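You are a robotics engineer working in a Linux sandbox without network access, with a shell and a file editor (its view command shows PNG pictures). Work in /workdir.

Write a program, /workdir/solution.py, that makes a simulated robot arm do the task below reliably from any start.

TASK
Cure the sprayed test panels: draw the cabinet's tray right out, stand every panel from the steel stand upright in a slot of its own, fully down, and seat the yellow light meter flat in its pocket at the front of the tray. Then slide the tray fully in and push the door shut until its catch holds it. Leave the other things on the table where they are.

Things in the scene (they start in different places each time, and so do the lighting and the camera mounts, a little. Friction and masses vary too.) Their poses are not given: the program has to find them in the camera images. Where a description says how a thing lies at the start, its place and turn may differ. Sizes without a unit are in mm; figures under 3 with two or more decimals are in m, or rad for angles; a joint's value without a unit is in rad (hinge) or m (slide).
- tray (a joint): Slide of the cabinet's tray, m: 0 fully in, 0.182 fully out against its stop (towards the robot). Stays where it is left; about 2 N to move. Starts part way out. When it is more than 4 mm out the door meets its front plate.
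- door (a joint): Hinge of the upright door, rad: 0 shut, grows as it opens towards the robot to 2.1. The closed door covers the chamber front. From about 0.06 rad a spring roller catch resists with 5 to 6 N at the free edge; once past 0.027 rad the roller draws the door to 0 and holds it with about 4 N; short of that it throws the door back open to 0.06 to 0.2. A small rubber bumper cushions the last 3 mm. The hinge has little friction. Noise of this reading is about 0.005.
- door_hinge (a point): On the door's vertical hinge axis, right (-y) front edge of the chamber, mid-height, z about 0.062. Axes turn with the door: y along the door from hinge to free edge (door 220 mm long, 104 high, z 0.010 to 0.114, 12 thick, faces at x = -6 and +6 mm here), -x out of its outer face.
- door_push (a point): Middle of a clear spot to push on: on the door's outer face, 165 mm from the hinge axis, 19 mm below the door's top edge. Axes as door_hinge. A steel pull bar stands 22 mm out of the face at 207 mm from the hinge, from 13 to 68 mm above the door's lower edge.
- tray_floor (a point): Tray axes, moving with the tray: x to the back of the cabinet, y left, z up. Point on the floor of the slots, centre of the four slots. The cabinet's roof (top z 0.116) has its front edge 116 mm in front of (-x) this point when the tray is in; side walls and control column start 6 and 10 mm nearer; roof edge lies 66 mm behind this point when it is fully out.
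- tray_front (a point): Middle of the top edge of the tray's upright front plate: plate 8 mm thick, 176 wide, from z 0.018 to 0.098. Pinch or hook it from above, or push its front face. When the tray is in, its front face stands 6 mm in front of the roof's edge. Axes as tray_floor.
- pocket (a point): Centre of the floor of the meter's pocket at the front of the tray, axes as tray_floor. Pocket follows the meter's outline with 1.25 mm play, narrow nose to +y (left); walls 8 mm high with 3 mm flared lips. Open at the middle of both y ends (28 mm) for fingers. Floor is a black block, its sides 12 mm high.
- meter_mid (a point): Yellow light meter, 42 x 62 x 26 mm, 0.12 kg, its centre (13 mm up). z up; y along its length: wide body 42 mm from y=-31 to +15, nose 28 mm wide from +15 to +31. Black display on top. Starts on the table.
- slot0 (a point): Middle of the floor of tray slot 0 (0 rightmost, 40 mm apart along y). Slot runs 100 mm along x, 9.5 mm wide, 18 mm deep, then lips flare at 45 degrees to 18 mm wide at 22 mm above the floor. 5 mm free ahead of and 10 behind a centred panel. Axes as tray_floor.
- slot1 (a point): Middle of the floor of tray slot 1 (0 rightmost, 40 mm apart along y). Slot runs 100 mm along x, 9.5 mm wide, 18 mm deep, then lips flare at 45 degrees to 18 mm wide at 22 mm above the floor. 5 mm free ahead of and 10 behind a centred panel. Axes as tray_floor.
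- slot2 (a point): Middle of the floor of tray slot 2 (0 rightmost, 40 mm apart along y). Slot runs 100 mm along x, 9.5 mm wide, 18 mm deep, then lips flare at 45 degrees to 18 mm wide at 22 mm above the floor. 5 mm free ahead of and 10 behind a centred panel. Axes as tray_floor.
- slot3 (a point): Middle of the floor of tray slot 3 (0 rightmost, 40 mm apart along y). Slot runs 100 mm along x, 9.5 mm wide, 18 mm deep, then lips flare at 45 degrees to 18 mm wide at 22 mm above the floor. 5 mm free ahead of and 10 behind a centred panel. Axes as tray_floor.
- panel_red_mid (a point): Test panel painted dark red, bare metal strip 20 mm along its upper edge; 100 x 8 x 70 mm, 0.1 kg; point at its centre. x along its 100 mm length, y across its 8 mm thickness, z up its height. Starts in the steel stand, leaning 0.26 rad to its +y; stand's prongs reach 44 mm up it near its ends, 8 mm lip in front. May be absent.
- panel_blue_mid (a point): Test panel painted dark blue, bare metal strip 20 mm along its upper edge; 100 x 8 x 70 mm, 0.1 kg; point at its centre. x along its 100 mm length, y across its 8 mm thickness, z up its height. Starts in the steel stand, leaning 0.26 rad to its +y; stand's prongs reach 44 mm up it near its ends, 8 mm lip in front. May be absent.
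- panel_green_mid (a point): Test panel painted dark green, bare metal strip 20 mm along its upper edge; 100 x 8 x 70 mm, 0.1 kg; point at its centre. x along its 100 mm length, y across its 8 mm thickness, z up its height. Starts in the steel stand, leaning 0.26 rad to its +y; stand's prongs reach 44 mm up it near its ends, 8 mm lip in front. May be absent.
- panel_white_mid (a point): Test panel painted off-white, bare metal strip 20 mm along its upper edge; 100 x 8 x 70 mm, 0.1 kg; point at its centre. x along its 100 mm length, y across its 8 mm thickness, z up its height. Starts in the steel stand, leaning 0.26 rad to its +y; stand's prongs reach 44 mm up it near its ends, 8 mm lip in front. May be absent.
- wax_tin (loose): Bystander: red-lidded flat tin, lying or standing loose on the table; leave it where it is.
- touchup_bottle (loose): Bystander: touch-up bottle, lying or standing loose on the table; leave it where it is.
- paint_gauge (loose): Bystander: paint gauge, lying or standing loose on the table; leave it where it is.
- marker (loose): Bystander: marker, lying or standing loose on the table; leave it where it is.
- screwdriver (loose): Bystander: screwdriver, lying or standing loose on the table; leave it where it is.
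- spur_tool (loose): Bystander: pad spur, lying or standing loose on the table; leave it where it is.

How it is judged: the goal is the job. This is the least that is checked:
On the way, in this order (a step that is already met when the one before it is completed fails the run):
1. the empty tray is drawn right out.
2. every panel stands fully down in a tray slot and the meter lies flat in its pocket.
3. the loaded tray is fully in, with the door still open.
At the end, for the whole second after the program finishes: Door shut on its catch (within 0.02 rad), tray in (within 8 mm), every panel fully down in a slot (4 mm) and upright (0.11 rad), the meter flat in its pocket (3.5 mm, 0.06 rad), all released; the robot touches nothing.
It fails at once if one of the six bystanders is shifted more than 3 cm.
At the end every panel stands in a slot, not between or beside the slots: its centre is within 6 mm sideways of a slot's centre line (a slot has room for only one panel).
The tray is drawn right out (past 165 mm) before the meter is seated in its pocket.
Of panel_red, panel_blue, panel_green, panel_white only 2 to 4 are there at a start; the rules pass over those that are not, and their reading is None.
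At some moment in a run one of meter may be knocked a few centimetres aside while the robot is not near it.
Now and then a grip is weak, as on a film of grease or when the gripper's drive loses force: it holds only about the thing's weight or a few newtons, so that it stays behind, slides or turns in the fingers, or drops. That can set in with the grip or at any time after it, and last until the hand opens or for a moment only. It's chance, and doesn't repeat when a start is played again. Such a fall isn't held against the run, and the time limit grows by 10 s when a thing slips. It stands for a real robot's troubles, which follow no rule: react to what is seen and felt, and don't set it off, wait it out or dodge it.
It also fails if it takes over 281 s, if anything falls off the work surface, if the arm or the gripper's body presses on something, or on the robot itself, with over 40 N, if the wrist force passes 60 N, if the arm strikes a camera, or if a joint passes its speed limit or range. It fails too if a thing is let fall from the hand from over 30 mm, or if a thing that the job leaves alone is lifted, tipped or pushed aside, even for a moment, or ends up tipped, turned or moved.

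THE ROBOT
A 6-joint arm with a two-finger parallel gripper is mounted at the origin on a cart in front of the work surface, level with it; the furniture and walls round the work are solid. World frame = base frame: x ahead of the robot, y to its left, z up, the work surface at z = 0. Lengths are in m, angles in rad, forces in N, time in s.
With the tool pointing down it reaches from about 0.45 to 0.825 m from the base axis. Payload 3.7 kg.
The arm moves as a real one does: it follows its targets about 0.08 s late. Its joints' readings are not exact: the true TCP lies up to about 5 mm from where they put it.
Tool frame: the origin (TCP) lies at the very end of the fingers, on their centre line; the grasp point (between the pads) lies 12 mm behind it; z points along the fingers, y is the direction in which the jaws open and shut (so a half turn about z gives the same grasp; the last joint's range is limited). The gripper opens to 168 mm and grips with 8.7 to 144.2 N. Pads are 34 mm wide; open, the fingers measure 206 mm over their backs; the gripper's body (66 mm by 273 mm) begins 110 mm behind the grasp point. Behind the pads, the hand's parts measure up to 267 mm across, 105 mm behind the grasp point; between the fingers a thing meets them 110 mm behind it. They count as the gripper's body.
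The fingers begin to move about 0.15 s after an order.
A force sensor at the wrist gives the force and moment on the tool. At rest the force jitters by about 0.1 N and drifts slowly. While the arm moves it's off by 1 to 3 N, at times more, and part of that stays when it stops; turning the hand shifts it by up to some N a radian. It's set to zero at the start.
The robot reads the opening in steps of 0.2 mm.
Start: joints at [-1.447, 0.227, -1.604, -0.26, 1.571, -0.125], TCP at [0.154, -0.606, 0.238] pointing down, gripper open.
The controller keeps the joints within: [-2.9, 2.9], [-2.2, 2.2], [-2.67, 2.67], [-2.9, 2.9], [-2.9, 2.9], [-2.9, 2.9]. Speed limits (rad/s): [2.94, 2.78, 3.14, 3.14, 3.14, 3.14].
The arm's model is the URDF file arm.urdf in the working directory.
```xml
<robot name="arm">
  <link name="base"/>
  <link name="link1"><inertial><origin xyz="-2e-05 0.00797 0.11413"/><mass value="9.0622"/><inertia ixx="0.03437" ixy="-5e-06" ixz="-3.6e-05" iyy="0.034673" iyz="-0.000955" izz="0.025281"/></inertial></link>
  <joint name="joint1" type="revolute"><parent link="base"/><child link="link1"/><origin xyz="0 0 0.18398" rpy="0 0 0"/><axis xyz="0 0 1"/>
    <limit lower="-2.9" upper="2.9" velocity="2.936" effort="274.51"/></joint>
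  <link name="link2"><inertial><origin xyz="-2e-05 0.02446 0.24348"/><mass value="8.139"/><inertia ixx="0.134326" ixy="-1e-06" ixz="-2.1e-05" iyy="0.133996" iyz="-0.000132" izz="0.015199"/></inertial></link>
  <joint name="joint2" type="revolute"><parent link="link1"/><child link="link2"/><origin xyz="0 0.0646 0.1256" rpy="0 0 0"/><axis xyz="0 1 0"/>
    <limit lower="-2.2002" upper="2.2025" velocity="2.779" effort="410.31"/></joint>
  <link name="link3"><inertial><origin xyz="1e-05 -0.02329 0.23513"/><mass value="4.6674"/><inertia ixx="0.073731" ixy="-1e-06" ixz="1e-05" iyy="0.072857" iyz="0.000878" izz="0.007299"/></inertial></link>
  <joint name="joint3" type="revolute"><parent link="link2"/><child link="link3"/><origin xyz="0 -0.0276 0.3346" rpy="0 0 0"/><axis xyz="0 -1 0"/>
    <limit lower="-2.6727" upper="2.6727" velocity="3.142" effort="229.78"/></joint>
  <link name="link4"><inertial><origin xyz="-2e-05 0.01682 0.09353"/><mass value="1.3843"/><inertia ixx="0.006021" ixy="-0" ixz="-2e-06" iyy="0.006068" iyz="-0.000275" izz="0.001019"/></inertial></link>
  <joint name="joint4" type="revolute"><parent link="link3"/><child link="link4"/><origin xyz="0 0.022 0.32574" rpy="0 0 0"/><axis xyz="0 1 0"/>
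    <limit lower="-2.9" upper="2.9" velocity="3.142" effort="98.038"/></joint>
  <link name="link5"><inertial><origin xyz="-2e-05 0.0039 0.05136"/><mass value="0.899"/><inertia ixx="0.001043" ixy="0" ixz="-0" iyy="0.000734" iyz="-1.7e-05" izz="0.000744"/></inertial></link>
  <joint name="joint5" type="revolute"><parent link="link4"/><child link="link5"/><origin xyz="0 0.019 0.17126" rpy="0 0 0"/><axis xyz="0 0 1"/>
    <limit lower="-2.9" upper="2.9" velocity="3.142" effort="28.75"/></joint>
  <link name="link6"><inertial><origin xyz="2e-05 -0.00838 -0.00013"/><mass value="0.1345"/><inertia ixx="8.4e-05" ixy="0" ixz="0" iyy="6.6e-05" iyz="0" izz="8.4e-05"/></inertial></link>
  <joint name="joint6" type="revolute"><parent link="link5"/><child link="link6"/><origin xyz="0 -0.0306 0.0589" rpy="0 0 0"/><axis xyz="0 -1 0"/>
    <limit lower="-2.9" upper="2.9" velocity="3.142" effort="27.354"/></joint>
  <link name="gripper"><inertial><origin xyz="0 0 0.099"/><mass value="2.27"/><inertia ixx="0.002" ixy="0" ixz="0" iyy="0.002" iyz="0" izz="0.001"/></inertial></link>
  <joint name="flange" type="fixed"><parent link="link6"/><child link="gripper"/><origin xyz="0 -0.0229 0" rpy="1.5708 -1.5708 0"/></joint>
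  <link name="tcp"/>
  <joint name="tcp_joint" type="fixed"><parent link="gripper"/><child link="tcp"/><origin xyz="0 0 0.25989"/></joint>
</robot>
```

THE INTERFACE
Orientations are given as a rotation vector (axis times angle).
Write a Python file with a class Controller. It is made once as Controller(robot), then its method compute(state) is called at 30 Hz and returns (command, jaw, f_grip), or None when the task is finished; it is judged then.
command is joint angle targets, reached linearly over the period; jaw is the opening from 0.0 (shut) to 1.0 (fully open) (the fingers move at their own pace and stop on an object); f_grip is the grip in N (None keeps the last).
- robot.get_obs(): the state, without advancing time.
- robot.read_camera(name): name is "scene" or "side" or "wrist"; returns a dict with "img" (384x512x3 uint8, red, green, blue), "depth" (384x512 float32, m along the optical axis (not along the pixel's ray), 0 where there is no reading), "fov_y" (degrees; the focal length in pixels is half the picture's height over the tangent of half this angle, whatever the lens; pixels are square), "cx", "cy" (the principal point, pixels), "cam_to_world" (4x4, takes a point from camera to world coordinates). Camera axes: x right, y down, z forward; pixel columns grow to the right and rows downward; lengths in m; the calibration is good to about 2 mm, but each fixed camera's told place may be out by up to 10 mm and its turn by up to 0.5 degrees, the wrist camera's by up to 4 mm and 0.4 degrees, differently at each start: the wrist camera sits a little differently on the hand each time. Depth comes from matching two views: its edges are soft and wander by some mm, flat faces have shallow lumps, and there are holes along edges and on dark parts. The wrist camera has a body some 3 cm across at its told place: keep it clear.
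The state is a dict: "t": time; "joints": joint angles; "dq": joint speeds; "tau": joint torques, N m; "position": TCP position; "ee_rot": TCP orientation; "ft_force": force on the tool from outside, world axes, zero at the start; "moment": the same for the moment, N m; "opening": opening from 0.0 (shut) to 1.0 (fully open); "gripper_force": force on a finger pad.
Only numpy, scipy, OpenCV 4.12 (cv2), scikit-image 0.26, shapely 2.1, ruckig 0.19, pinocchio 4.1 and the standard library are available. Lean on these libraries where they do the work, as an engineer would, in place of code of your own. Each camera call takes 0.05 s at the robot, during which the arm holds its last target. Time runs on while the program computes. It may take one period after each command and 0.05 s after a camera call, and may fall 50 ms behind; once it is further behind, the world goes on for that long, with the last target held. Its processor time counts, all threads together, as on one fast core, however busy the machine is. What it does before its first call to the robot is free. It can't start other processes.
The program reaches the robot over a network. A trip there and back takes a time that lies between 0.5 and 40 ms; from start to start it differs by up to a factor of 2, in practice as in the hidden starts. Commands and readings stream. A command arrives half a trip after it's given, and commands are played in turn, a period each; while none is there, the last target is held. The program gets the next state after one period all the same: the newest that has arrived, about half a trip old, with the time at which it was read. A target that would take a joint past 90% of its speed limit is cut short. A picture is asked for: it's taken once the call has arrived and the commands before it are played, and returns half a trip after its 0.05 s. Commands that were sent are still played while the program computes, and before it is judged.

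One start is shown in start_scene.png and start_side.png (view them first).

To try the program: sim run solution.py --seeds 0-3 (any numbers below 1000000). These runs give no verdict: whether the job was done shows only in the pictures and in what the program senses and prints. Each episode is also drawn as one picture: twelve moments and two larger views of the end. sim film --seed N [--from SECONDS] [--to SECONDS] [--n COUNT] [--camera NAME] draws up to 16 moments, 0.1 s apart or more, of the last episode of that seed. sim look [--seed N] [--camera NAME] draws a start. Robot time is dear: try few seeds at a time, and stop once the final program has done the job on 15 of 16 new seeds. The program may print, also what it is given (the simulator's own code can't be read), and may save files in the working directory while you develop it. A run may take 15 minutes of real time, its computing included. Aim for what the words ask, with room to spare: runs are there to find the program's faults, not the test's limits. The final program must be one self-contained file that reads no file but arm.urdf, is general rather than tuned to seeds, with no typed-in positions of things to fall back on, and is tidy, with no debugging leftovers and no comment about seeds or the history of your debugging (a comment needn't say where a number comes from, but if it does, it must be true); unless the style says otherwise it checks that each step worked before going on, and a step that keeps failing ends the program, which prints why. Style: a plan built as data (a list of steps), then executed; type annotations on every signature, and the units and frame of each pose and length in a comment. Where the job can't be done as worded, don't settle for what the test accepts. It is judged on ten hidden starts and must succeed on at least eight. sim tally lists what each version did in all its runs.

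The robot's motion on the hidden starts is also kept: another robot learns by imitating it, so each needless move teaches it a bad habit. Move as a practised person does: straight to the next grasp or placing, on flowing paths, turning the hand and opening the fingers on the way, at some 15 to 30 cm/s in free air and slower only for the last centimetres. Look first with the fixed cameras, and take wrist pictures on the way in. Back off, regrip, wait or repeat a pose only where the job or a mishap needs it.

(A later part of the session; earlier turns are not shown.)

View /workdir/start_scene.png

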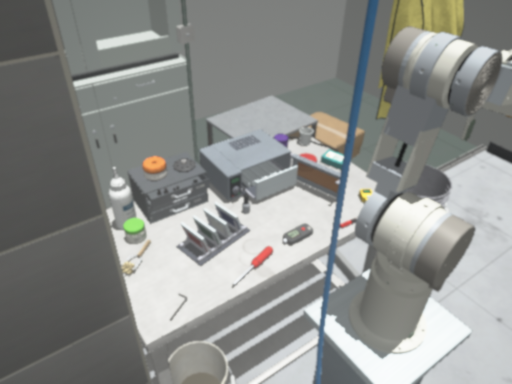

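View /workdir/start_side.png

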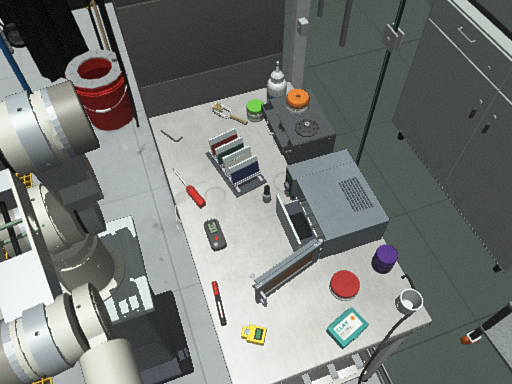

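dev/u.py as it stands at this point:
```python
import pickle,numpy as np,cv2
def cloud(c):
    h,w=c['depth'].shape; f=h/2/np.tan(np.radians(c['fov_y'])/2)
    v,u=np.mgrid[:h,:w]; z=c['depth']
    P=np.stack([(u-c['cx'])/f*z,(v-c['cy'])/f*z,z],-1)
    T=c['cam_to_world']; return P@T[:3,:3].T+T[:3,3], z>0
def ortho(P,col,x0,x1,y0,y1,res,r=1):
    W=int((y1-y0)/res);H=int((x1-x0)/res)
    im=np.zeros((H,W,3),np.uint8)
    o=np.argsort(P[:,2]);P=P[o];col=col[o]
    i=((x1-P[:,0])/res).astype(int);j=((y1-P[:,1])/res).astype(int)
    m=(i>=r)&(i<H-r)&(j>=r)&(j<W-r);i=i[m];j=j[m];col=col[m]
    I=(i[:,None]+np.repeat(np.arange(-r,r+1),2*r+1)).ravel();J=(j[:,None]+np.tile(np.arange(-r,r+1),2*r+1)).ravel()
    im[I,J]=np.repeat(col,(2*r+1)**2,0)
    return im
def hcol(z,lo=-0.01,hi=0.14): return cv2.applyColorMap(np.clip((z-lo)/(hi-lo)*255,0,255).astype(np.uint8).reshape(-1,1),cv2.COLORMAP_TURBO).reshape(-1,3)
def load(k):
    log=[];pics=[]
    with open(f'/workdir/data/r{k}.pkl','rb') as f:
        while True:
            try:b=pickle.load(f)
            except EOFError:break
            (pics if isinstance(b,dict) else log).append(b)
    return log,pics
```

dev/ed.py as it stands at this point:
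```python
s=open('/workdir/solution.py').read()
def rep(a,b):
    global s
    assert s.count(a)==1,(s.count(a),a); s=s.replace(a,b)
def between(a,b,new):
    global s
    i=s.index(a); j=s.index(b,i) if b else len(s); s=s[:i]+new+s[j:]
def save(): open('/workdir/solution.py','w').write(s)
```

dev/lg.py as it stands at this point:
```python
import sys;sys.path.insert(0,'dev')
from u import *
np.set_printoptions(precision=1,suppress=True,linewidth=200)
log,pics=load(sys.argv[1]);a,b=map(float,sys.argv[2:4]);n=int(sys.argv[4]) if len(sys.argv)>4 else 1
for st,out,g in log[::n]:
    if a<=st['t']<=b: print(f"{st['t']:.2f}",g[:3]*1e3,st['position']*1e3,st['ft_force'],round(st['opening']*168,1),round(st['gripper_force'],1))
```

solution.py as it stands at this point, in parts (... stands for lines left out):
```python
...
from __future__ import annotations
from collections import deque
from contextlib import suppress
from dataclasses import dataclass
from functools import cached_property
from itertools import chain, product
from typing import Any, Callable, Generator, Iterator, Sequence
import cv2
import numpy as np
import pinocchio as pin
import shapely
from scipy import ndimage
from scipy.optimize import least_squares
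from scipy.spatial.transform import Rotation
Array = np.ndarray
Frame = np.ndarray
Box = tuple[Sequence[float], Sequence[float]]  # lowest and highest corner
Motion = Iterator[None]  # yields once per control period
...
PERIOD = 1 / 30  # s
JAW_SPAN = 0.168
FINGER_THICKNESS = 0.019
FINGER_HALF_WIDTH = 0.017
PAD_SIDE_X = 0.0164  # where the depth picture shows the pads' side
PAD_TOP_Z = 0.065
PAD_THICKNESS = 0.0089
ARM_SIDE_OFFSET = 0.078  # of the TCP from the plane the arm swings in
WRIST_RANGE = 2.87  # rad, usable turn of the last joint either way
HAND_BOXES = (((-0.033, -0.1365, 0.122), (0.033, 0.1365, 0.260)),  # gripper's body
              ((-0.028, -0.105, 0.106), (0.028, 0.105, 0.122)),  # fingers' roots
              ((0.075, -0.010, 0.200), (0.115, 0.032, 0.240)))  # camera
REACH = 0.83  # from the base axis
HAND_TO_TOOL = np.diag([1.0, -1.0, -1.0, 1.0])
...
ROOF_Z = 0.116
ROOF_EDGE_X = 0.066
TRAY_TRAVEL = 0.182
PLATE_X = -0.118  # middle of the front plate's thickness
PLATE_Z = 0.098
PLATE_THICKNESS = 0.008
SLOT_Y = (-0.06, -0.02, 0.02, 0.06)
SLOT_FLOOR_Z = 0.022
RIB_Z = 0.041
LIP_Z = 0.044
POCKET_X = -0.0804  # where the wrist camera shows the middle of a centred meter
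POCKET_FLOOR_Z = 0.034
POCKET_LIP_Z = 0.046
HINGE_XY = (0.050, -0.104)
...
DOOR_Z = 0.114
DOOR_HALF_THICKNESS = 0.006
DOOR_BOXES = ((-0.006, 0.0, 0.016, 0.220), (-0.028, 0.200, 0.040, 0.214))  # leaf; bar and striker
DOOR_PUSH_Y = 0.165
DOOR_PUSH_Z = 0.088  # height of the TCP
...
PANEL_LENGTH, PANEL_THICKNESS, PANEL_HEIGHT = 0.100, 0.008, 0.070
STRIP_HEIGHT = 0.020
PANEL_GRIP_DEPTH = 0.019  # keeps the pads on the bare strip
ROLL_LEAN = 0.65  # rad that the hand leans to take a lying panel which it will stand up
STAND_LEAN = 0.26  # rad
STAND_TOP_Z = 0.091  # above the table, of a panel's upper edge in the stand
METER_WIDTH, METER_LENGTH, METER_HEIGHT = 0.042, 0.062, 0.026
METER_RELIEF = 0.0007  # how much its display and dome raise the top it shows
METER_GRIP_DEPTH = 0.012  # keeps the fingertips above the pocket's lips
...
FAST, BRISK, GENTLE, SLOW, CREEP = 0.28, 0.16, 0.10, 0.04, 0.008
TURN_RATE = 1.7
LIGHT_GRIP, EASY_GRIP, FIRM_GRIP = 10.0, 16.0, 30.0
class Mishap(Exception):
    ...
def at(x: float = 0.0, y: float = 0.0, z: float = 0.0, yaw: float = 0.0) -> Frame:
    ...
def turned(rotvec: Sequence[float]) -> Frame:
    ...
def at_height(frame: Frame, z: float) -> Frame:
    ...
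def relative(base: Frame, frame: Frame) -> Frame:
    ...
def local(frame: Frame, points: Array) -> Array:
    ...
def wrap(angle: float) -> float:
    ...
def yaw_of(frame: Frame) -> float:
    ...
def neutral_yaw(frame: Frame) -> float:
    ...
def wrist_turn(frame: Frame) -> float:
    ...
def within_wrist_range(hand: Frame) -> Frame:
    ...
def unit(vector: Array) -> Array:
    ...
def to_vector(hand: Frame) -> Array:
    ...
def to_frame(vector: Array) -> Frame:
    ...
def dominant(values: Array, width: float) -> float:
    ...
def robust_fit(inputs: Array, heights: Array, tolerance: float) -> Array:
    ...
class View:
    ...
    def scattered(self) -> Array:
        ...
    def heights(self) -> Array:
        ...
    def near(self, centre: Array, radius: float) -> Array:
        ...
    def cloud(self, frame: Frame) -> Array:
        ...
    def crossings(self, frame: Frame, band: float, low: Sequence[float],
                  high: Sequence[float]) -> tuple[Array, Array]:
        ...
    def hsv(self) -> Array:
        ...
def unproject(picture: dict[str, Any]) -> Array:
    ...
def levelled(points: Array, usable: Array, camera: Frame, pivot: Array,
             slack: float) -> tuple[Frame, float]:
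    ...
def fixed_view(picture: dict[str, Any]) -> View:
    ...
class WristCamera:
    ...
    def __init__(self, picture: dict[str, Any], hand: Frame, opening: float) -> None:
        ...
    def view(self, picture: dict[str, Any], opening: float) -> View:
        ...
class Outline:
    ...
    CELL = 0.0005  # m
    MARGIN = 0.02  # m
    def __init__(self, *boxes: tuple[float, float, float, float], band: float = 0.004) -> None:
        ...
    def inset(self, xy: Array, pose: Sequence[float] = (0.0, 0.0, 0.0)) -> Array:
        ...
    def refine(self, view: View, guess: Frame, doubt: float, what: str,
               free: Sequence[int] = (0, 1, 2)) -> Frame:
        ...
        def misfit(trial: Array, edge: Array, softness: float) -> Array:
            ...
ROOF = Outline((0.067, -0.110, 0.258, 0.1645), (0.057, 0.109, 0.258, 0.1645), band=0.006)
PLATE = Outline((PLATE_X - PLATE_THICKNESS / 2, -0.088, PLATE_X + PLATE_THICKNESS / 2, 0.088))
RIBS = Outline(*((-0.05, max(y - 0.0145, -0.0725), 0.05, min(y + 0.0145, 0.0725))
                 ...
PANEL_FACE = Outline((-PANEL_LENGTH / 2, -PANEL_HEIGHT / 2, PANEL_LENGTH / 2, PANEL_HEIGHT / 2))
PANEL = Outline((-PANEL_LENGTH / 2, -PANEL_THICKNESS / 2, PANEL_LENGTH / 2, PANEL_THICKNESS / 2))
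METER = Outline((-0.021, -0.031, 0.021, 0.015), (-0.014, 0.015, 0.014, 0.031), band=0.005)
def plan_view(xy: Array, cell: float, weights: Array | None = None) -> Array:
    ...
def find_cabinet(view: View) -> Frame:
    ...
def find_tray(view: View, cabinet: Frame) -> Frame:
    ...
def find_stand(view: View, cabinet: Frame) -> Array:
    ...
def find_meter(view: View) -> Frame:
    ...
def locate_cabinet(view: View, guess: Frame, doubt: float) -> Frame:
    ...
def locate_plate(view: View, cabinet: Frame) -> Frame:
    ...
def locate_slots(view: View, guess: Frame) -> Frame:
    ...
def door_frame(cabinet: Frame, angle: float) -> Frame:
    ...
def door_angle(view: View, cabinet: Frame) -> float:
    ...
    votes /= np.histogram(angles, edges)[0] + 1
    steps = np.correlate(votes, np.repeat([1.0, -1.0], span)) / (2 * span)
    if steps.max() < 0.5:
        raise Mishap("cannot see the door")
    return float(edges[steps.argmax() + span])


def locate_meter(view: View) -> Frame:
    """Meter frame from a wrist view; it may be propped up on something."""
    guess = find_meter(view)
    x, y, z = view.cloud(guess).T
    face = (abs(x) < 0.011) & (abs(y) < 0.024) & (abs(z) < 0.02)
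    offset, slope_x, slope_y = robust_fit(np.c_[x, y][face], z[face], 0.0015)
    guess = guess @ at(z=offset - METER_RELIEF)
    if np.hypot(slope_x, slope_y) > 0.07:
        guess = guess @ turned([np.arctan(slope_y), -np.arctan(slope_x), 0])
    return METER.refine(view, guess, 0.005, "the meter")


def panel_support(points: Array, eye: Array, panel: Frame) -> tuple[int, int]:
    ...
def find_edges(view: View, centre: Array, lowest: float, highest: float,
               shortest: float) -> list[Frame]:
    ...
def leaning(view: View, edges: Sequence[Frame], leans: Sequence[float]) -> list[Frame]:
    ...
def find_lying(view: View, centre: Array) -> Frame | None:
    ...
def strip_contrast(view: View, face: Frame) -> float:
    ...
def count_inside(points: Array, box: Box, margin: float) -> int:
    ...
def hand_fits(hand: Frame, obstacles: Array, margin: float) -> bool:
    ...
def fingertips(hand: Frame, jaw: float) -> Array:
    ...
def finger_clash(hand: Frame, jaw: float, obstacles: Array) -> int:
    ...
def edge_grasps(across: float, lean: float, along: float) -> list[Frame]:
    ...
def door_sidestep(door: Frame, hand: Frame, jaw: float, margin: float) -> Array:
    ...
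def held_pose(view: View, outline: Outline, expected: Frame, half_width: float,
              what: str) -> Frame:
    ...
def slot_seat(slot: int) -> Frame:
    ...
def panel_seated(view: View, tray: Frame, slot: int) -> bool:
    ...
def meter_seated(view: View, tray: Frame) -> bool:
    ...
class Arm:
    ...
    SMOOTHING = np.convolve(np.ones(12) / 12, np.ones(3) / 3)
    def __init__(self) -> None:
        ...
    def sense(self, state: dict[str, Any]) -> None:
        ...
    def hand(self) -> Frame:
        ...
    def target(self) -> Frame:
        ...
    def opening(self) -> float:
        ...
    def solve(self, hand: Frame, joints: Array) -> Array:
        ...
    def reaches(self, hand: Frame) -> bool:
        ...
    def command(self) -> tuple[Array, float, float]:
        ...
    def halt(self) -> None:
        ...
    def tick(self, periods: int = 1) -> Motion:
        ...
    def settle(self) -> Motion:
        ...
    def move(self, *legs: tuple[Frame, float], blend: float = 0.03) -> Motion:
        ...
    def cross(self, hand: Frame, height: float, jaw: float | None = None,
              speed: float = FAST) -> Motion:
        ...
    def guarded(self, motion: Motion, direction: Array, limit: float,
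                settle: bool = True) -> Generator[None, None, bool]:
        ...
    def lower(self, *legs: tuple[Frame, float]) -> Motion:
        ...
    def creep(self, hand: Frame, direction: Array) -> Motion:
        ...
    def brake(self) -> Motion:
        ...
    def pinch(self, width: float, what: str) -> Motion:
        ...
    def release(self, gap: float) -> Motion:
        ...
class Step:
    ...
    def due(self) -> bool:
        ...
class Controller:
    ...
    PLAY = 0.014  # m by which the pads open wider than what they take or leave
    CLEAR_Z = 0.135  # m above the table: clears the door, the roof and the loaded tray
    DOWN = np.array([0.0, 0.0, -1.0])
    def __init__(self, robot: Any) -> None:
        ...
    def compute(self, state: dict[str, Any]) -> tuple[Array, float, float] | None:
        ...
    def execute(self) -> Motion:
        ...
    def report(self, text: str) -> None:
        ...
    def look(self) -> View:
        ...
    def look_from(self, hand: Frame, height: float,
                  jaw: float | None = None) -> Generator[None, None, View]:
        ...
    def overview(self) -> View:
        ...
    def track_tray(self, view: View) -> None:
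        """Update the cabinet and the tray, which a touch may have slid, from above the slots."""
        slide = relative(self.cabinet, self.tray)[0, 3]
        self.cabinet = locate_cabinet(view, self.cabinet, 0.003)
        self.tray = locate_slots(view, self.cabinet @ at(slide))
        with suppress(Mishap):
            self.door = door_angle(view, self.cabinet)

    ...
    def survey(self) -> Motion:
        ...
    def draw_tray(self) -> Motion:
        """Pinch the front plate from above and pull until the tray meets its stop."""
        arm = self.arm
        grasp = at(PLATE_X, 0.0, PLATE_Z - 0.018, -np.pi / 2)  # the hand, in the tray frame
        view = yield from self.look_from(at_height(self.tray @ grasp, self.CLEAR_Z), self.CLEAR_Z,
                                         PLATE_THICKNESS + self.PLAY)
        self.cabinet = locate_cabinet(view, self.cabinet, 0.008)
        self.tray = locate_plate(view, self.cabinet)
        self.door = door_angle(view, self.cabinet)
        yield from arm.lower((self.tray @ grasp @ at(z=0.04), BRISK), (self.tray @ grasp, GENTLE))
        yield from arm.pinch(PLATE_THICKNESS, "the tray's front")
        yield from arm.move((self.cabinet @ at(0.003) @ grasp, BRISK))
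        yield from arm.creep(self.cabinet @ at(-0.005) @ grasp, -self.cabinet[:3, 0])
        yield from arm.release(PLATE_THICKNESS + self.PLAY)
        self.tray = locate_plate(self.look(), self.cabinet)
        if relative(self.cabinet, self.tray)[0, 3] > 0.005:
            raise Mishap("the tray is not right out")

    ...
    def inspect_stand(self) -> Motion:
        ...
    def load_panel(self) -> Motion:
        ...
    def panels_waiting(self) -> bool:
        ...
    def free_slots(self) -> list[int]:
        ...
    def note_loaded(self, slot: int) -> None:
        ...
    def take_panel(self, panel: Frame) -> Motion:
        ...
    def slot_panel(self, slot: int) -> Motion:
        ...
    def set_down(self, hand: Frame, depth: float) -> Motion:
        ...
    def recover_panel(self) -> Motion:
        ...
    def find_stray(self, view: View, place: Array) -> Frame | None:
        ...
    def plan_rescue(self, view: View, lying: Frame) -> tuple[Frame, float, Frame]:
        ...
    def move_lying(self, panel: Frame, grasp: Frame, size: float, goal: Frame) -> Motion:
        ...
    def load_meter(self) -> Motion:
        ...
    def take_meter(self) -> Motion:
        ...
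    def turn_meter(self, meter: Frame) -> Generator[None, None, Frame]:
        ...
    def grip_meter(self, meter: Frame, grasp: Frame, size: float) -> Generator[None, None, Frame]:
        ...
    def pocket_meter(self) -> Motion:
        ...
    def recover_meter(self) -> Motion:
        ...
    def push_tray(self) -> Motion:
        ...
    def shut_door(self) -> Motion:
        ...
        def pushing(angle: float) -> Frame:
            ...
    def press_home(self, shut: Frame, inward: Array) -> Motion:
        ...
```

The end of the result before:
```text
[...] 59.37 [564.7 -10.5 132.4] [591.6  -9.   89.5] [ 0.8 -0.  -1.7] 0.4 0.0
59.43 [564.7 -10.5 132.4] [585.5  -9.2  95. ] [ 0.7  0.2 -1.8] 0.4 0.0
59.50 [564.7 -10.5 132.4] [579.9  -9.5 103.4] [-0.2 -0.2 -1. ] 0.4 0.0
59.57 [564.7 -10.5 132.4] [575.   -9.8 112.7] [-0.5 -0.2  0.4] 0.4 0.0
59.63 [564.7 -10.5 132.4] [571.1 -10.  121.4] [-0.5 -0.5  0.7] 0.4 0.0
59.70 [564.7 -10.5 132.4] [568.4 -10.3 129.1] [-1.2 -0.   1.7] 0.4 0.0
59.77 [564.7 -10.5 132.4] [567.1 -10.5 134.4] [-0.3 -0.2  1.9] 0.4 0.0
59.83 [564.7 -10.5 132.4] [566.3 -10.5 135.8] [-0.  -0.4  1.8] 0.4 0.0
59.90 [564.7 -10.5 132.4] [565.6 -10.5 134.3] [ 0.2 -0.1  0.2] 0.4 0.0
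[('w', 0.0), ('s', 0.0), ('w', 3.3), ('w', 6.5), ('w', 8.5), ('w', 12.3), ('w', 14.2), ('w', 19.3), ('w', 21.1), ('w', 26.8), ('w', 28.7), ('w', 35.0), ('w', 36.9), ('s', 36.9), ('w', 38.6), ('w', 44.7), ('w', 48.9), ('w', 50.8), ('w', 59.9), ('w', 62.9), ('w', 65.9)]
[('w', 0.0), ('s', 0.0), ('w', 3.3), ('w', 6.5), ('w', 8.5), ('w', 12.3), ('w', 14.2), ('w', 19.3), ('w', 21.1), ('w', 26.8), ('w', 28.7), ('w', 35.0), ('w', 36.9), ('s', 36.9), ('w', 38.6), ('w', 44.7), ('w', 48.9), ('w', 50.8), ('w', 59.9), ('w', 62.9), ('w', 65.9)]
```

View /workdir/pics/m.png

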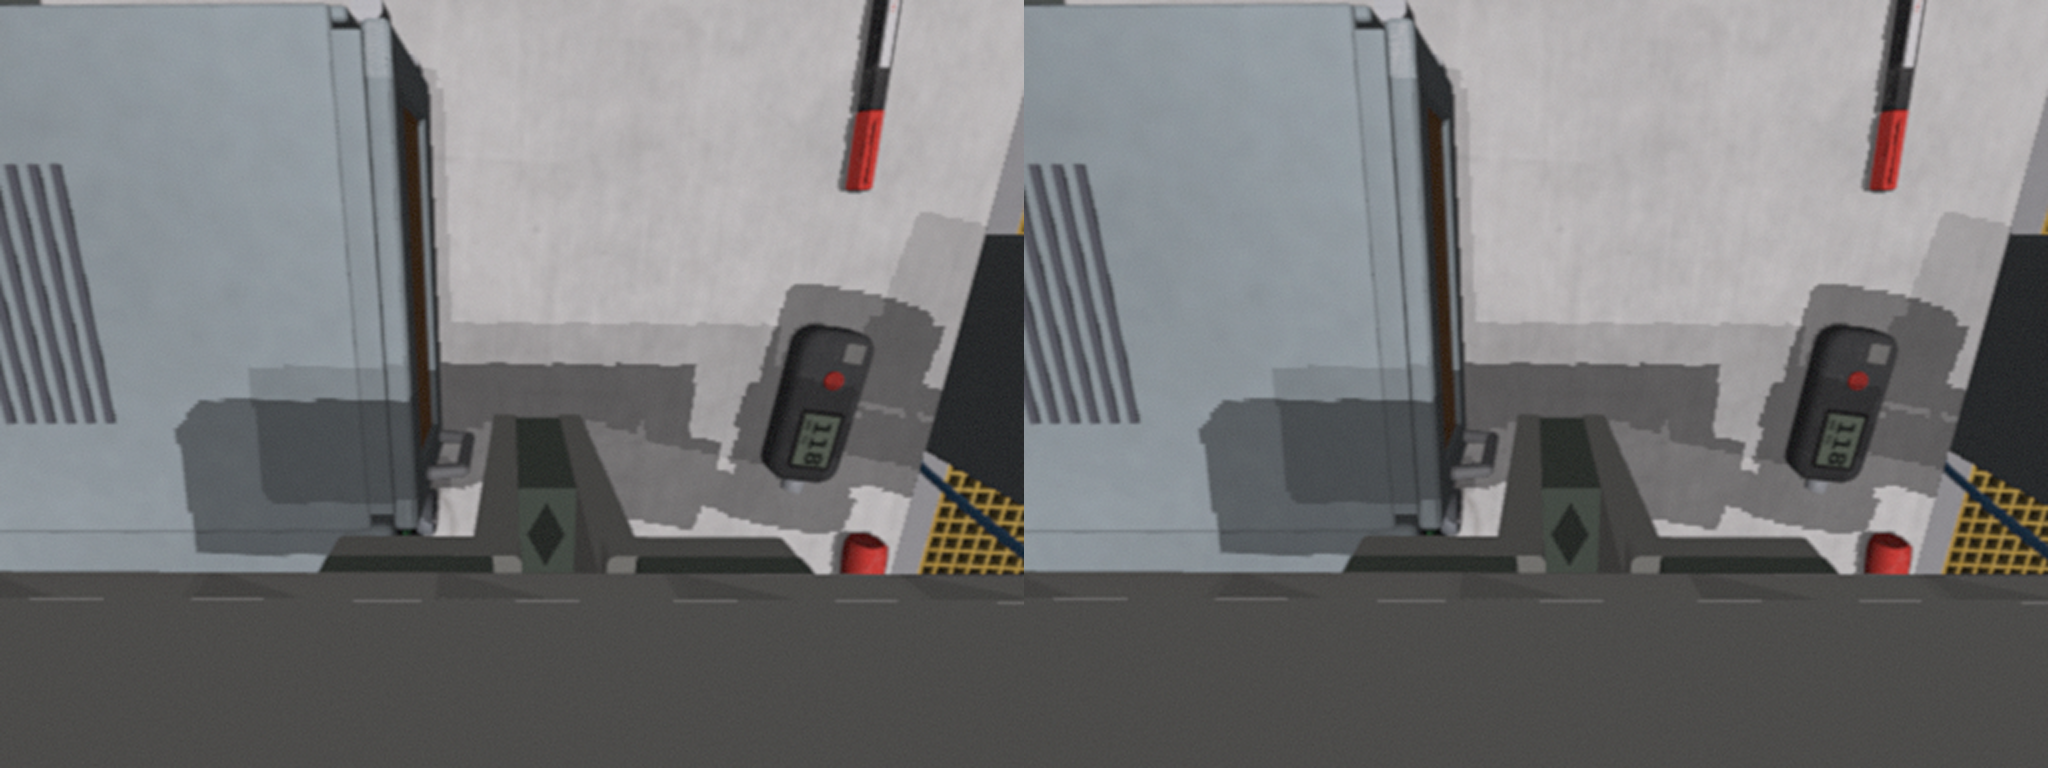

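```bash
cd /workdir && export OMP_NUM_THREADS=1 OPENBLAS_NUM_THREADS=1; cat dev/t11.py | head -20; cat > dev/t20.py <<'E'
import sys,glob,os;sys.path[:0]=['dev','.']
from u import *
from solution import *
np.set_printoptions(precision=4,suppress=True,linewidth=200)
class R:
    def read_camera(s,n): return s.p[n]
def setup(k):
    log,pics=load(k);r=R();c=Controller(r);c.arm.sense(log[0][0]);r.p={'wrist':pics[0],'side':pics[1]};list(c.survey())
    V=lambda p:c.wrist.view(p,p['st']['opening']*.168);c.cabinet=locate_cabinet(V(pics[2]),c.cabinet,.008)
    return log,pics,c,V
if __name__=='__main__':
  for f in sorted(glob.glob('data/r*.pkl'),key=os.path.getmtime):
    k=f[6:-4]
    try: log,pics,c,V=setup(k)
    except Exception as e: print(k,'x',e);continue
    ends=[p for p in pics if p['name']=='wrist' and p['st']['opening']<.01 and p['st']['t']>30]
    if not ends: continue
    for p in pics[4:]:
        if p['name']=='wrist' and .04<p['st']['opening']<.06: c.cabinet=locate_cabinet(V(p),c.cabinet,.003)
    for p in ends:
        v=V(p);top=at_height(door_frame(c.cabinet,0),v.floor+DOOR_Z)
        xy,l=v.crossings(top,.006,(-.03,.01),(.008,.21));pts=[]
        for y in np.arange(.025,.2,.01):
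            m=abs(xy[:,1]-y)<.005
            if (l[m]>0).sum()<10 or (l[m]<0).sum()<10: continue
            o=np.argsort(xy[m,0]);i=np.argmin(np.cumsum(l[m][o]));pts.append((y,xy[m,0][o][i]))
        pts=np.array(pts);s,o=np.polyfit(*pts.T,1)
        print(k,round(p['st']['t']),round(door_angle(v,c.cabinet),3),'slope',round(-s,4),'off',round(o+.006,4),len(pts),(pts[:,1]*1e3).round(1))
E
python dev/t20.py
```

```text
from t1 import *
from u import *
class R:
    def read_camera(s,n): return s.p[n]
def ctl(k,last=-2):
    log,pics=load(k);W=[p for p in pics if p['name']=='wrist'];r=R();c=Controller(r);c.arm.sense(log[0][0]);r.p={'wrist':pics[0],'side':pics[1]}
    list(c.survey());V=lambda p:c.wrist.view(p,p['st']['opening']*.168)
    c.cabinet=locate_cabinet(V(W[1]),c.cabinet,.008);c.tray=c.cabinet
    v=V(W[3]);E=[at(*e[:3,3],yaw_of(e)) for e in find_edges(v,c.stand,.081,.097,.04)];c.waiting=sorted(leaning(v,E,(-.26,.26)),key=lambda p:p[1,3])
    print(k,'shift',[round(min((relative(e,p)[1,3] for e in E),key=abs)*1e3,1) for p in c.waiting])
    c.arm.trail.clear();c.arm.sense(pics[last]['st']);r.p={'wrist':pics[last],'side':pics[last+1]}
    return c,V(pics[last]),pics[last]
if __name__=='__main__':
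  ims=[]
  for k in (29057,28811,27743,28375,30244,27232,28413,29294,29933):
    c,v,p=ctl(k,7 if k==29933 else -2);place=v.hand[:2,3]+[.07,0];c.waiting=c.waiting[k==29933:];im=p['img'][:290,:,::-1].copy()
    def draw(T,pts,col):
        Q=local(v.hand@c.wrist.mount,(np.c_[pts,np.ones(len(pts))]@T.T)[:,:3]);f=192/np.tan(np.radians(p['fov_y'])/2)
        cv2.polylines(im,[(Q[:,:2]/Q[:,2:]*f+[p['cx'],p['cy']]).round().astype(np.int32)],True,col)
    t=time.process_time()
Traceback (most recent call last):
  File "/workdir/dev/t20.py", line 27, in <module>
    pts=np.array(pts);s,o=np.polyfit(*pts.T,1)
                          ~~~~~~~~~~^^^^^^^^^^
TypeError: polyfit() missing 2 required positional arguments: 'y' and 'deg'
```

```bash
cd /workdir && export OMP_NUM_THREADS=1 OPENBLAS_NUM_THREADS=1; sed -i 's/        pts=np.array(pts);s,o/        if len(pts)<4: print(k,"few");continue\n        pts=np.array(pts);s,o/' dev/t20.py; python dev/t20.py
```

```text
27194 few
27194 38 0.07 slope 0.0629 off -0.0012 18 [ -8.5  -9.3  -9.9 -10.9 -11.3 -11.7 -11.9 -13.2 -14.4 -14.8 -15.3 -16.  -16.4 -16.9 -17.5 -18.  -18.5 -19.2]
27147 45 0.034 slope 0.025 off -0.0016 18 [ -8.5  -8.6  -7.9  -8.8  -9.1 -10.1  -9.6  -9.4 -10.2 -10.9 -11.  -10.7 -11.  -11.8 -12.  -12.3 -11.3 -12.4]
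29582 45 0.03 slope 0.0213 off -0.0018 18 [ -8.6  -8.8  -8.6  -8.5  -9.2  -9.3  -9.6 -10.8  -9.3  -9.3 -10.5 -10.6 -11.  -10.6 -11.4 -11.6 -12.1 -12. ]
27315 46 0.006 slope 0.0072 off -0.0002 18 [-6.6 -6.2 -6.7 -6.6 -6.2 -7.9 -5.9 -7.  -7.2 -7.  -7.1 -6.9 -8.  -6.6 -7.1 -7.4 -8.1 -7.6]
28964 47 0.01 slope 0.0033 off -0.0014 18 [-7.7 -7.5 -8.3 -8.4 -7.1 -7.2 -6.8 -6.9 -7.5 -7.7 -7.9 -7.5 -8.8 -8.2 -7.9 -8.3 -7.8 -8. ]
27847 52 0.01 slope 0.002 off -0.001 18 [-7.2 -5.8 -7.2 -7.6 -7.4 -7.1 -7.5 -7.6 -7.4 -7.4 -6.1 -7.7 -7.8 -7.3 -7.2 -6.6 -7.8 -7.4]
29839 48 0.01 slope 0.0033 off -0.0011 18 [-6.9 -6.8 -7.  -7.1 -7.4 -7.6 -7.9 -8.1 -7.1 -7.5 -7.  -7.4 -7.7 -8.8 -7.5 -7.  -7.9 -7.1]
28622 45 0.014 slope 0.0009 off -0.0017 18 [-7.7 -7.9 -7.7 -7.6 -7.6 -8.5 -8.1 -7.4 -6.9 -7.2 -7.8 -8.3 -7.4 -7.1 -9.2 -7.  -8.6 -7.8]
28997 45 0.01 slope 0.0033 off -0.001 18 [-7.3 -7.4 -6.4 -7.6 -7.8 -6.9 -6.6 -7.5 -7.4 -6.8 -7.7 -6.6 -8.5 -6.6 -6.9 -8.1 -7.6 -8.1]
27863 39 0.006 slope 0.0024 off -0.0009 18 [-6.9 -7.  -6.8 -6.8 -7.3 -6.7 -7.1 -7.3 -6.9 -7.3 -7.5 -7.3 -7.5 -7.4 -7.5 -7.2 -6.8 -7.1]
29345 51 0.014 slope 0.0057 off -0.0017 18 [-8.5 -7.9 -7.8 -7.9 -8.6 -7.8 -8.4 -8.3 -8.2 -7.7 -7.5 -8.  -8.8 -8.7 -8.8 -8.7 -9.1 -9.2]
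29903 51 0.01 slope 0.0024 off -0.0014 18 [-7.3 -7.1 -8.2 -7.3 -7.6 -7.4 -6.8 -8.  -8.1 -8.5 -8.  -6.7 -7.4 -8.  -8.  -7.8 -8.1 -7.5]
30424 54 0.014 slope 0.0042 off -0.0015 18 [-7.8 -8.1 -8.  -7.1 -6.9 -7.2 -7.6 -8.7 -8.6 -7.8 -8.2 -7.5 -8.3 -7.8 -8.8 -7.6 -8.2 -8.4]
26203 40 0.01 slope 0.002 off -0.0014 18 [-7.6 -7.5 -7.  -7.6 -7.  -7.5 -8.3 -7.4 -8.2 -7.8 -7.3 -7.1 -7.5 -7.7 -7.3 -7.2 -8.3 -8.2]
27456 44 0.01 slope 0.0007 off -0.0015 18 [-7.6 -6.7 -8.  -7.8 -6.6 -7.6 -8.7 -7.6 -7.8 -8.  -6.8 -7.9 -7.7 -7.8 -6.8 -7.8 -7.5 -7.8]
27276 52 0.01 slope -0.0055 off -0.0021 18 [-7.8 -8.4 -7.2 -8.6 -7.5 -7.3 -8.4 -7.6 -6.5 -7.  -7.8 -7.6 -8.6 -8.1 -6.9 -6.2 -7.  -7.1]
30815 60 0.018 slope 0.0069 off -0.0018 18 [-7.5 -7.7 -8.  -8.1 -8.6 -9.7 -8.4 -8.5 -8.4 -8.5 -9.1 -8.3 -8.6 -8.3 -8.5 -8.3 -9.4 -9.9]
30815 63 0.022 slope 0.0042 off -0.0021 18 [-8.2 -7.8 -8.6 -8.1 -8.4 -8.3 -9.  -8.8 -9.1 -8.5 -9.2 -8.5 -8.6 -8.4 -8.5 -8.  -9.4 -9.3]
30815 66 0.018 slope 0.0032 off -0.0024 18 [ -8.2  -8.1  -8.   -9.   -9.6  -9.1  -9.   -8.8  -9.   -8.4  -9.   -8.4  -8.6  -7.6  -8.5  -8.3  -9.5 -10.2]
```

```bash
cd /workdir && export OMP_NUM_THREADS=1 OPENBLAS_NUM_THREADS=1; python - <<'E'
import sys,re;sys.path.insert(0,'dev')
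from ed import *
rep('''def locate_meter(view''','''def fine_door_angle(view: View, cabinet: Frame) -> float:
    """As `door_angle`, but from the edge's direction, which an error in `cabinet`'s place spares."""
    rough = door_angle(view, cabinet)
    top = at_height(door_frame(cabinet, rough), view.floor + DOOR_Z)
    xy, label = view.crossings(top, 0.006, (-0.02, 0.02), (0.004, 0.2))
    edge = []  # (x, y) m in the door frame, where rays begin to end on the door
    for place in np.arange(0.025, 0.2, 0.01):
        row = abs(xy[:, 1] - place) < 0.005
        if (label[row] > 0).any() and (label[row] < 0).any():
            order = np.argsort(xy[row, 0])
            edge.append((xy[row, 0][order][np.cumsum(label[row][order]).argmin()], place))
    x, y = np.reshape(edge, (-1, 2)).T
    return rough - float(robust_fit(y, x, 0.002)[1])


def locate_meter(view''')
rep('''        self.door = door_angle(view, self.cabinet)
        if self.door > 0.018:''','''        self.door = fine_door_angle(view, self.cabinet)
        if self.door > 0.015:''')
rep('''As `door_angle`, but from the edge's direction, which an error in `cabinet`'s place spares.''','''As `door_angle`, but from the edge's direction, so that the hinge's place does not count.''')
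save()
E
sed -i "s/,(pts\[:,1\]\*1e3).round(1))/,round(fine_door_angle(v,c.cabinet),4))/" dev/t20.py; python dev/t20.py; python dev/lg.py 30815 37 51 6
```

```text
27194 few
27194 38 0.07 slope 0.0629 off -0.0012 18 0.0625
27147 45 0.034 slope 0.025 off -0.0016 18 0.025
29582 45 0.03 slope 0.0213 off -0.0018 18 0.0202
27315 46 0.006 slope 0.0072 off -0.0002 18 0.0073
28964 47 0.01 slope 0.0033 off -0.0014 18 0.0034
27847 52 0.01 slope 0.002 off -0.001 18 0.0008
29839 48 0.01 slope 0.0033 off -0.0011 18 0.0033
28622 45 0.014 slope 0.0009 off -0.0017 18 0.0009
28997 45 0.01 slope 0.0033 off -0.001 18 0.0024
27863 39 0.006 slope 0.0024 off -0.0009 18 0.0024
29345 51 0.014 slope 0.0057 off -0.0017 18 0.0059
29903 51 0.01 slope 0.0024 off -0.0014 18 0.0025
30424 54 0.014 slope 0.0042 off -0.0015 18 0.0041
26203 40 0.01 slope 0.002 off -0.0014 18 0.002
27456 44 0.01 slope 0.0007 off -0.0015 18 0.0005
27276 52 0.01 slope -0.0055 off -0.0021 18 -0.0055
30815 60 0.018 slope 0.0069 off -0.0018 18 0.0064
30815 63 0.022 slope 0.0042 off -0.0021 18 0.0043
30815 66 0.018 slope 0.0032 off -0.0024 18 0.0032
37.06 [ 585.4 -130.7   99.7] [ 585.6 -130.6   71.8] [0.4 0.1 0.2] 18.0 0.0
37.26 [ 572.9 -154.9  139.7] [ 582.7 -129.7   78. ] [ 0.2  0.6 -2.7] 18.0 0.0
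37.46 [ 547.1 -204.7  140. ] [ 580.1 -138.7  112.7] [1.  2.  0.5] 18.0 0.0
37.66 [ 521.3 -254.5  140. ] [ 565.4 -172.7  140.5] [0.8 1.  2.5] 24.3 0.0
37.86 [ 495.5 -304.3  140. ] [ 538.9 -222.7  142.1] [ 0.7 -0.9 -0.5] 54.0 0.0
38.06 [ 483.9 -326.6  135. ] [ 512.6 -272.6  141.1] [-0.3 -0.7  0.9] 59.8 0.0
38.26 [ 483.9 -326.6  135. ] [ 490.6 -312.4  138.3] [-0.5 -0.9  0. ] 60.1 0.0
38.46 [ 483.9 -326.6  135. ] [ 482.8 -327.1  135.4] [-0.1 -0.9 -0. ] 60.1 0.0
38.72 [ 494.2 -338.2  135. ] [ 484.1 -326.3  135.4] [0.1 0.8 0.2] 60.1 0.0
38.92 [ 494.2 -338.2  135. ] [ 488.9 -330.8  135.9] [0.6 0.3 0.1] 60.1 0.0
39.12 [ 494.2 -338.2  108.1] [ 493.2 -336.7  134.3] [ 0.9 -0.3  1.6] 60.1 0.0
39.32 [ 494.2 -338.2   75.7] [ 495.2 -339.2  124.8] [ 0.6 -0.2  1.2] 60.1 0.0
39.52 [ 493.5 -336.9   50.8] [ 494.8 -338.8   97.8] [0.3 0.5 1.4] 60.1 0.0
39.72 [ 490.6 -331.1   43.3] [ 493.3 -337.5   66.3] [ 0.3  0.7 -0.5] 60.1 0.0
39.92 [ 488.8 -327.5   43.3] [ 491.  -334.6   47. ] [ 0.4 -0.1 -0.8] 60.1 0.0
40.12 [ 488.8 -327.5   43.3] [ 489.6 -329.9   43.1] [0.6 0.6 0. ] 60.1 0.0
40.32 [ 488.8 -327.5   43.3] [ 489.1 -327.8   44. ] [0.6 0.3 0.3] 60.1 0.1
40.52 [ 488.8 -327.5   27.4] [ 489.2 -327.9   44.1] [0.5 0.3 0.4] 60.1 0.0
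40.72 [ 488.8 -327.5   13.3] [ 489.5 -328.2   38.3] [0.8 0.3 0.7] 60.1 0.0
40.92 [ 488.8 -327.5   13.3] [ 488.4 -327.1   21.5] [0.9 0.4 0.1] 60.1 0.1
41.12 [ 488.8 -327.5   13.3] [ 488.  -326.7   12.1] [ 0.3  0.2 -0.8] 60.1 0.0
41.32 [ 488.8 -327.5   13.3] [ 488.7 -327.3   13. ] [0.5 0.3 0.2] 60.1 0.0
41.52 [ 488.8 -327.5   13.3] [ 488.8 -327.5   13.4] [0.4 0.1 0. ] 49.3 0.0
41.72 [ 489.2 -328.4   18.2] [ 488.8 -327.5   13.4] [ 0.6  0.2 -0.3] 41.8 30.0
41.92 [ 490.  -329.9   15.3] [ 488.6 -327.3   14.5] [ 0.4  0.3 -1. ] 41.8 16.0
42.12 [ 490.  -329.9   13.8] [ 489.7 -328.4   16.7] [ 0.5  0.9 -0.4] 41.8 16.0
42.32 [ 490.  -329.9   13.8] [ 490.1 -329.3   15.7] [ 0.1 -0.  -0.7] 41.8 16.0
42.52 [ 490.  -329.9   13.8] [ 489.8 -329.4   13.6] [ 0.7  0.2 -1.3] 41.8 16.0
42.72 [ 490.  -329.9   13.8] [ 490.1 -329.8   13.8] [ 0.3  0.1 -0.6] 42.1 1.3
42.92 [ 490.  -329.9   32.5] [ 490.2 -330.    14. ] [0.5 0.1 0.1] 55.6 0.0
43.12 [ 490.  -329.9   88.6] [ 488.6 -328.7   17.7] [ 0.3 -0.1 -2.8] 56.0 0.0
43.32 [ 489.  -330.3  127.8] [ 488.9 -329.    51.8] [ 1.5  0.2 -0.3] 56.0 0.0
43.52 [ 487.4 -330.8  134.2] [ 490.9 -331.1  104.8] [1.3 0.7 2.3] 56.0 0.0
43.72 [ 485.7 -331.3  135. ] [ 490.  -331.7  132.2] [0.5 0.  2.2] 62.3 0.0
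43.92 [ 484.1 -331.9  135. ] [ 487.5 -331.5  135.9] [-0.1  0.  -0.7] 79.4 0.0
44.12 [ 482.4 -332.4  135. ] [ 486.3 -332.5  136.9] [1.4 0.2 0.1] 80.1 0.0
44.32 [ 482.4 -332.4  135. ] [ 484.5 -332.8  136.7] [0.  0.4 0.3] 80.1 0.0
44.52 [ 482.4 -332.4  135. ] [ 483.4 -333.1  136.6] [0.2 0.6 0.3] 80.1 0.0
44.72 [ 482.4 -332.4  129.7] [ 483.  -332.9  136.2] [0.5 0.2 0. ] 80.1 0.0
44.98 [ 481.9 -332.3   97.9] [ 483.1 -333.   134.4] [0.6 0.2 1.5] 80.1 0.0
45.17 [ 481.4 -332.2   66.6] [ 482.7 -332.7  117.3] [0.1 0.8 0.3] 80.1 0.0
45.38 [ 481.1 -332.1   40.3] [ 481.7 -332.1   86.5] [-0.4  0.8 -0.2] 80.1 0.0
45.58 [ 481.1 -332.1   19.8] [ 480.8 -331.6   56.2] [ 0.6 -0.4 -0.2] 80.1 0.0
45.77 [ 481.1 -332.1   13.1] [ 480.4 -331.4   31.8] [-0.   0.4 -0. ] 80.1 0.0
45.98 [ 481.1 -332.1   13.1] [ 480.3 -331.3   16.3] [ 0.1  0.1 -0.6] 80.1 0.0
46.17 [ 481.1 -332.1   13.1] [ 481.  -332.    13.1] [0.  0.3 0.1] 80.1 0.0
46.38 [ 481.1 -332.1   13.1] [ 481.1 -332.2   13.3] [0.1 0.4 0.1] 80.1 0.0
46.58 [ 481.1 -332.1   13.1] [ 481.2 -332.2   13.3] [0.2 0.5 0.4] 62.1 10.0
46.77 [ 481.1 -332.1   59.7] [ 481.  -332.    13.8] [ 0.5  0.2 -1.5] 61.9 30.0
46.98 [ 481.1 -332.1  115.6] [ 478.9 -330.1   29.9] [ 0.6 -0.  -3.8] 61.9 30.0
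47.17 [ 482.8 -310.3  159.3] [ 479.7 -330.9   77.9] [ 0.6  0.1 -2.2] 61.9 30.0
47.38 [ 486.7 -262.6  160. ] [ 481.5 -325.6  132.8] [-0.1 -2.   1.7] 61.9 30.0
47.58 [ 490.6 -214.9  160. ] [ 484.8 -295.1  160. ] [ 0.3 -0.5  0.9] 61.9 29.9
47.77 [ 494.5 -167.3  160. ] [ 488.  -246.7  162. ] [ 0.6  0.9 -0.7] 61.9 29.9
47.98 [ 498.4 -119.6  160. ] [ 491.7 -198.6  161.1] [ 1.6  1.3 -0.5] 61.9 29.9
48.17 [502.  -75.3 145.3] [ 495.8 -151.   161.2] [ 0.7  0.  -1. ] 61.9 29.9
48.38 [502.1 -74.4 117.4] [ 500.8 -105.8  157.2] [0.6 1.2 1. ] 61.9 30.0
48.58 [502.1 -74.4 117.4] [502.4 -78.7 135.7] [ 1.3  2.3 -1.3] 61.9 30.0
48.77 [502.1 -74.4 117.4] [501.4 -73.9 117.8] [ 0.5  0.1 -2.6] 61.9 30.0
49.03 [500.7 -74.5 103.9] [502.3 -74.7 118.1] [ 0.5  0.5 -1. ] 61.9 16.0
49.23 [500.5 -74.5  83.5] [502.8 -75.  114.2] [ 0.2 -0.1  0.4] 61.9 16.0
49.43 [500.5 -74.5  65.2] [501.1 -74.8  97. ] [ 0.6  0.4 -1. ] 61.9 16.0
49.63 [500.5 -74.5  57.4] [499.9 -74.6  76.2] [ 0.7 -0.3 -1.6] 61.9 16.0
49.83 [500.5 -74.5  49.6] [499.9 -74.5  62.1] [-0.   0.2 -1.6] 61.9 16.0
50.03 [500.5 -74.5  47. ] [500.7 -74.6  54.8] [ 0.5 -0.4 -0.6] 61.9 16.0
50.23 [500.5 -74.5  47. ] [500.7 -74.7  49. ] [ 0.7 -2.1  0.5] 61.9 16.0
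50.43 [500.5 -74.5  47. ] [500.7 -74.7  47.2] [-1.1 -2.3  3.3] 61.9 16.0
50.63 [500.5 -74.5  47. ] [500.7 -74.7  47.2] [-0.6 -2.4  3.7] 61.9 16.0
50.90 [500.5 -74.5  57.7] [500.5 -74.3  47. ] [ 0.6 -0.   0.2] 75.8 0.0
```

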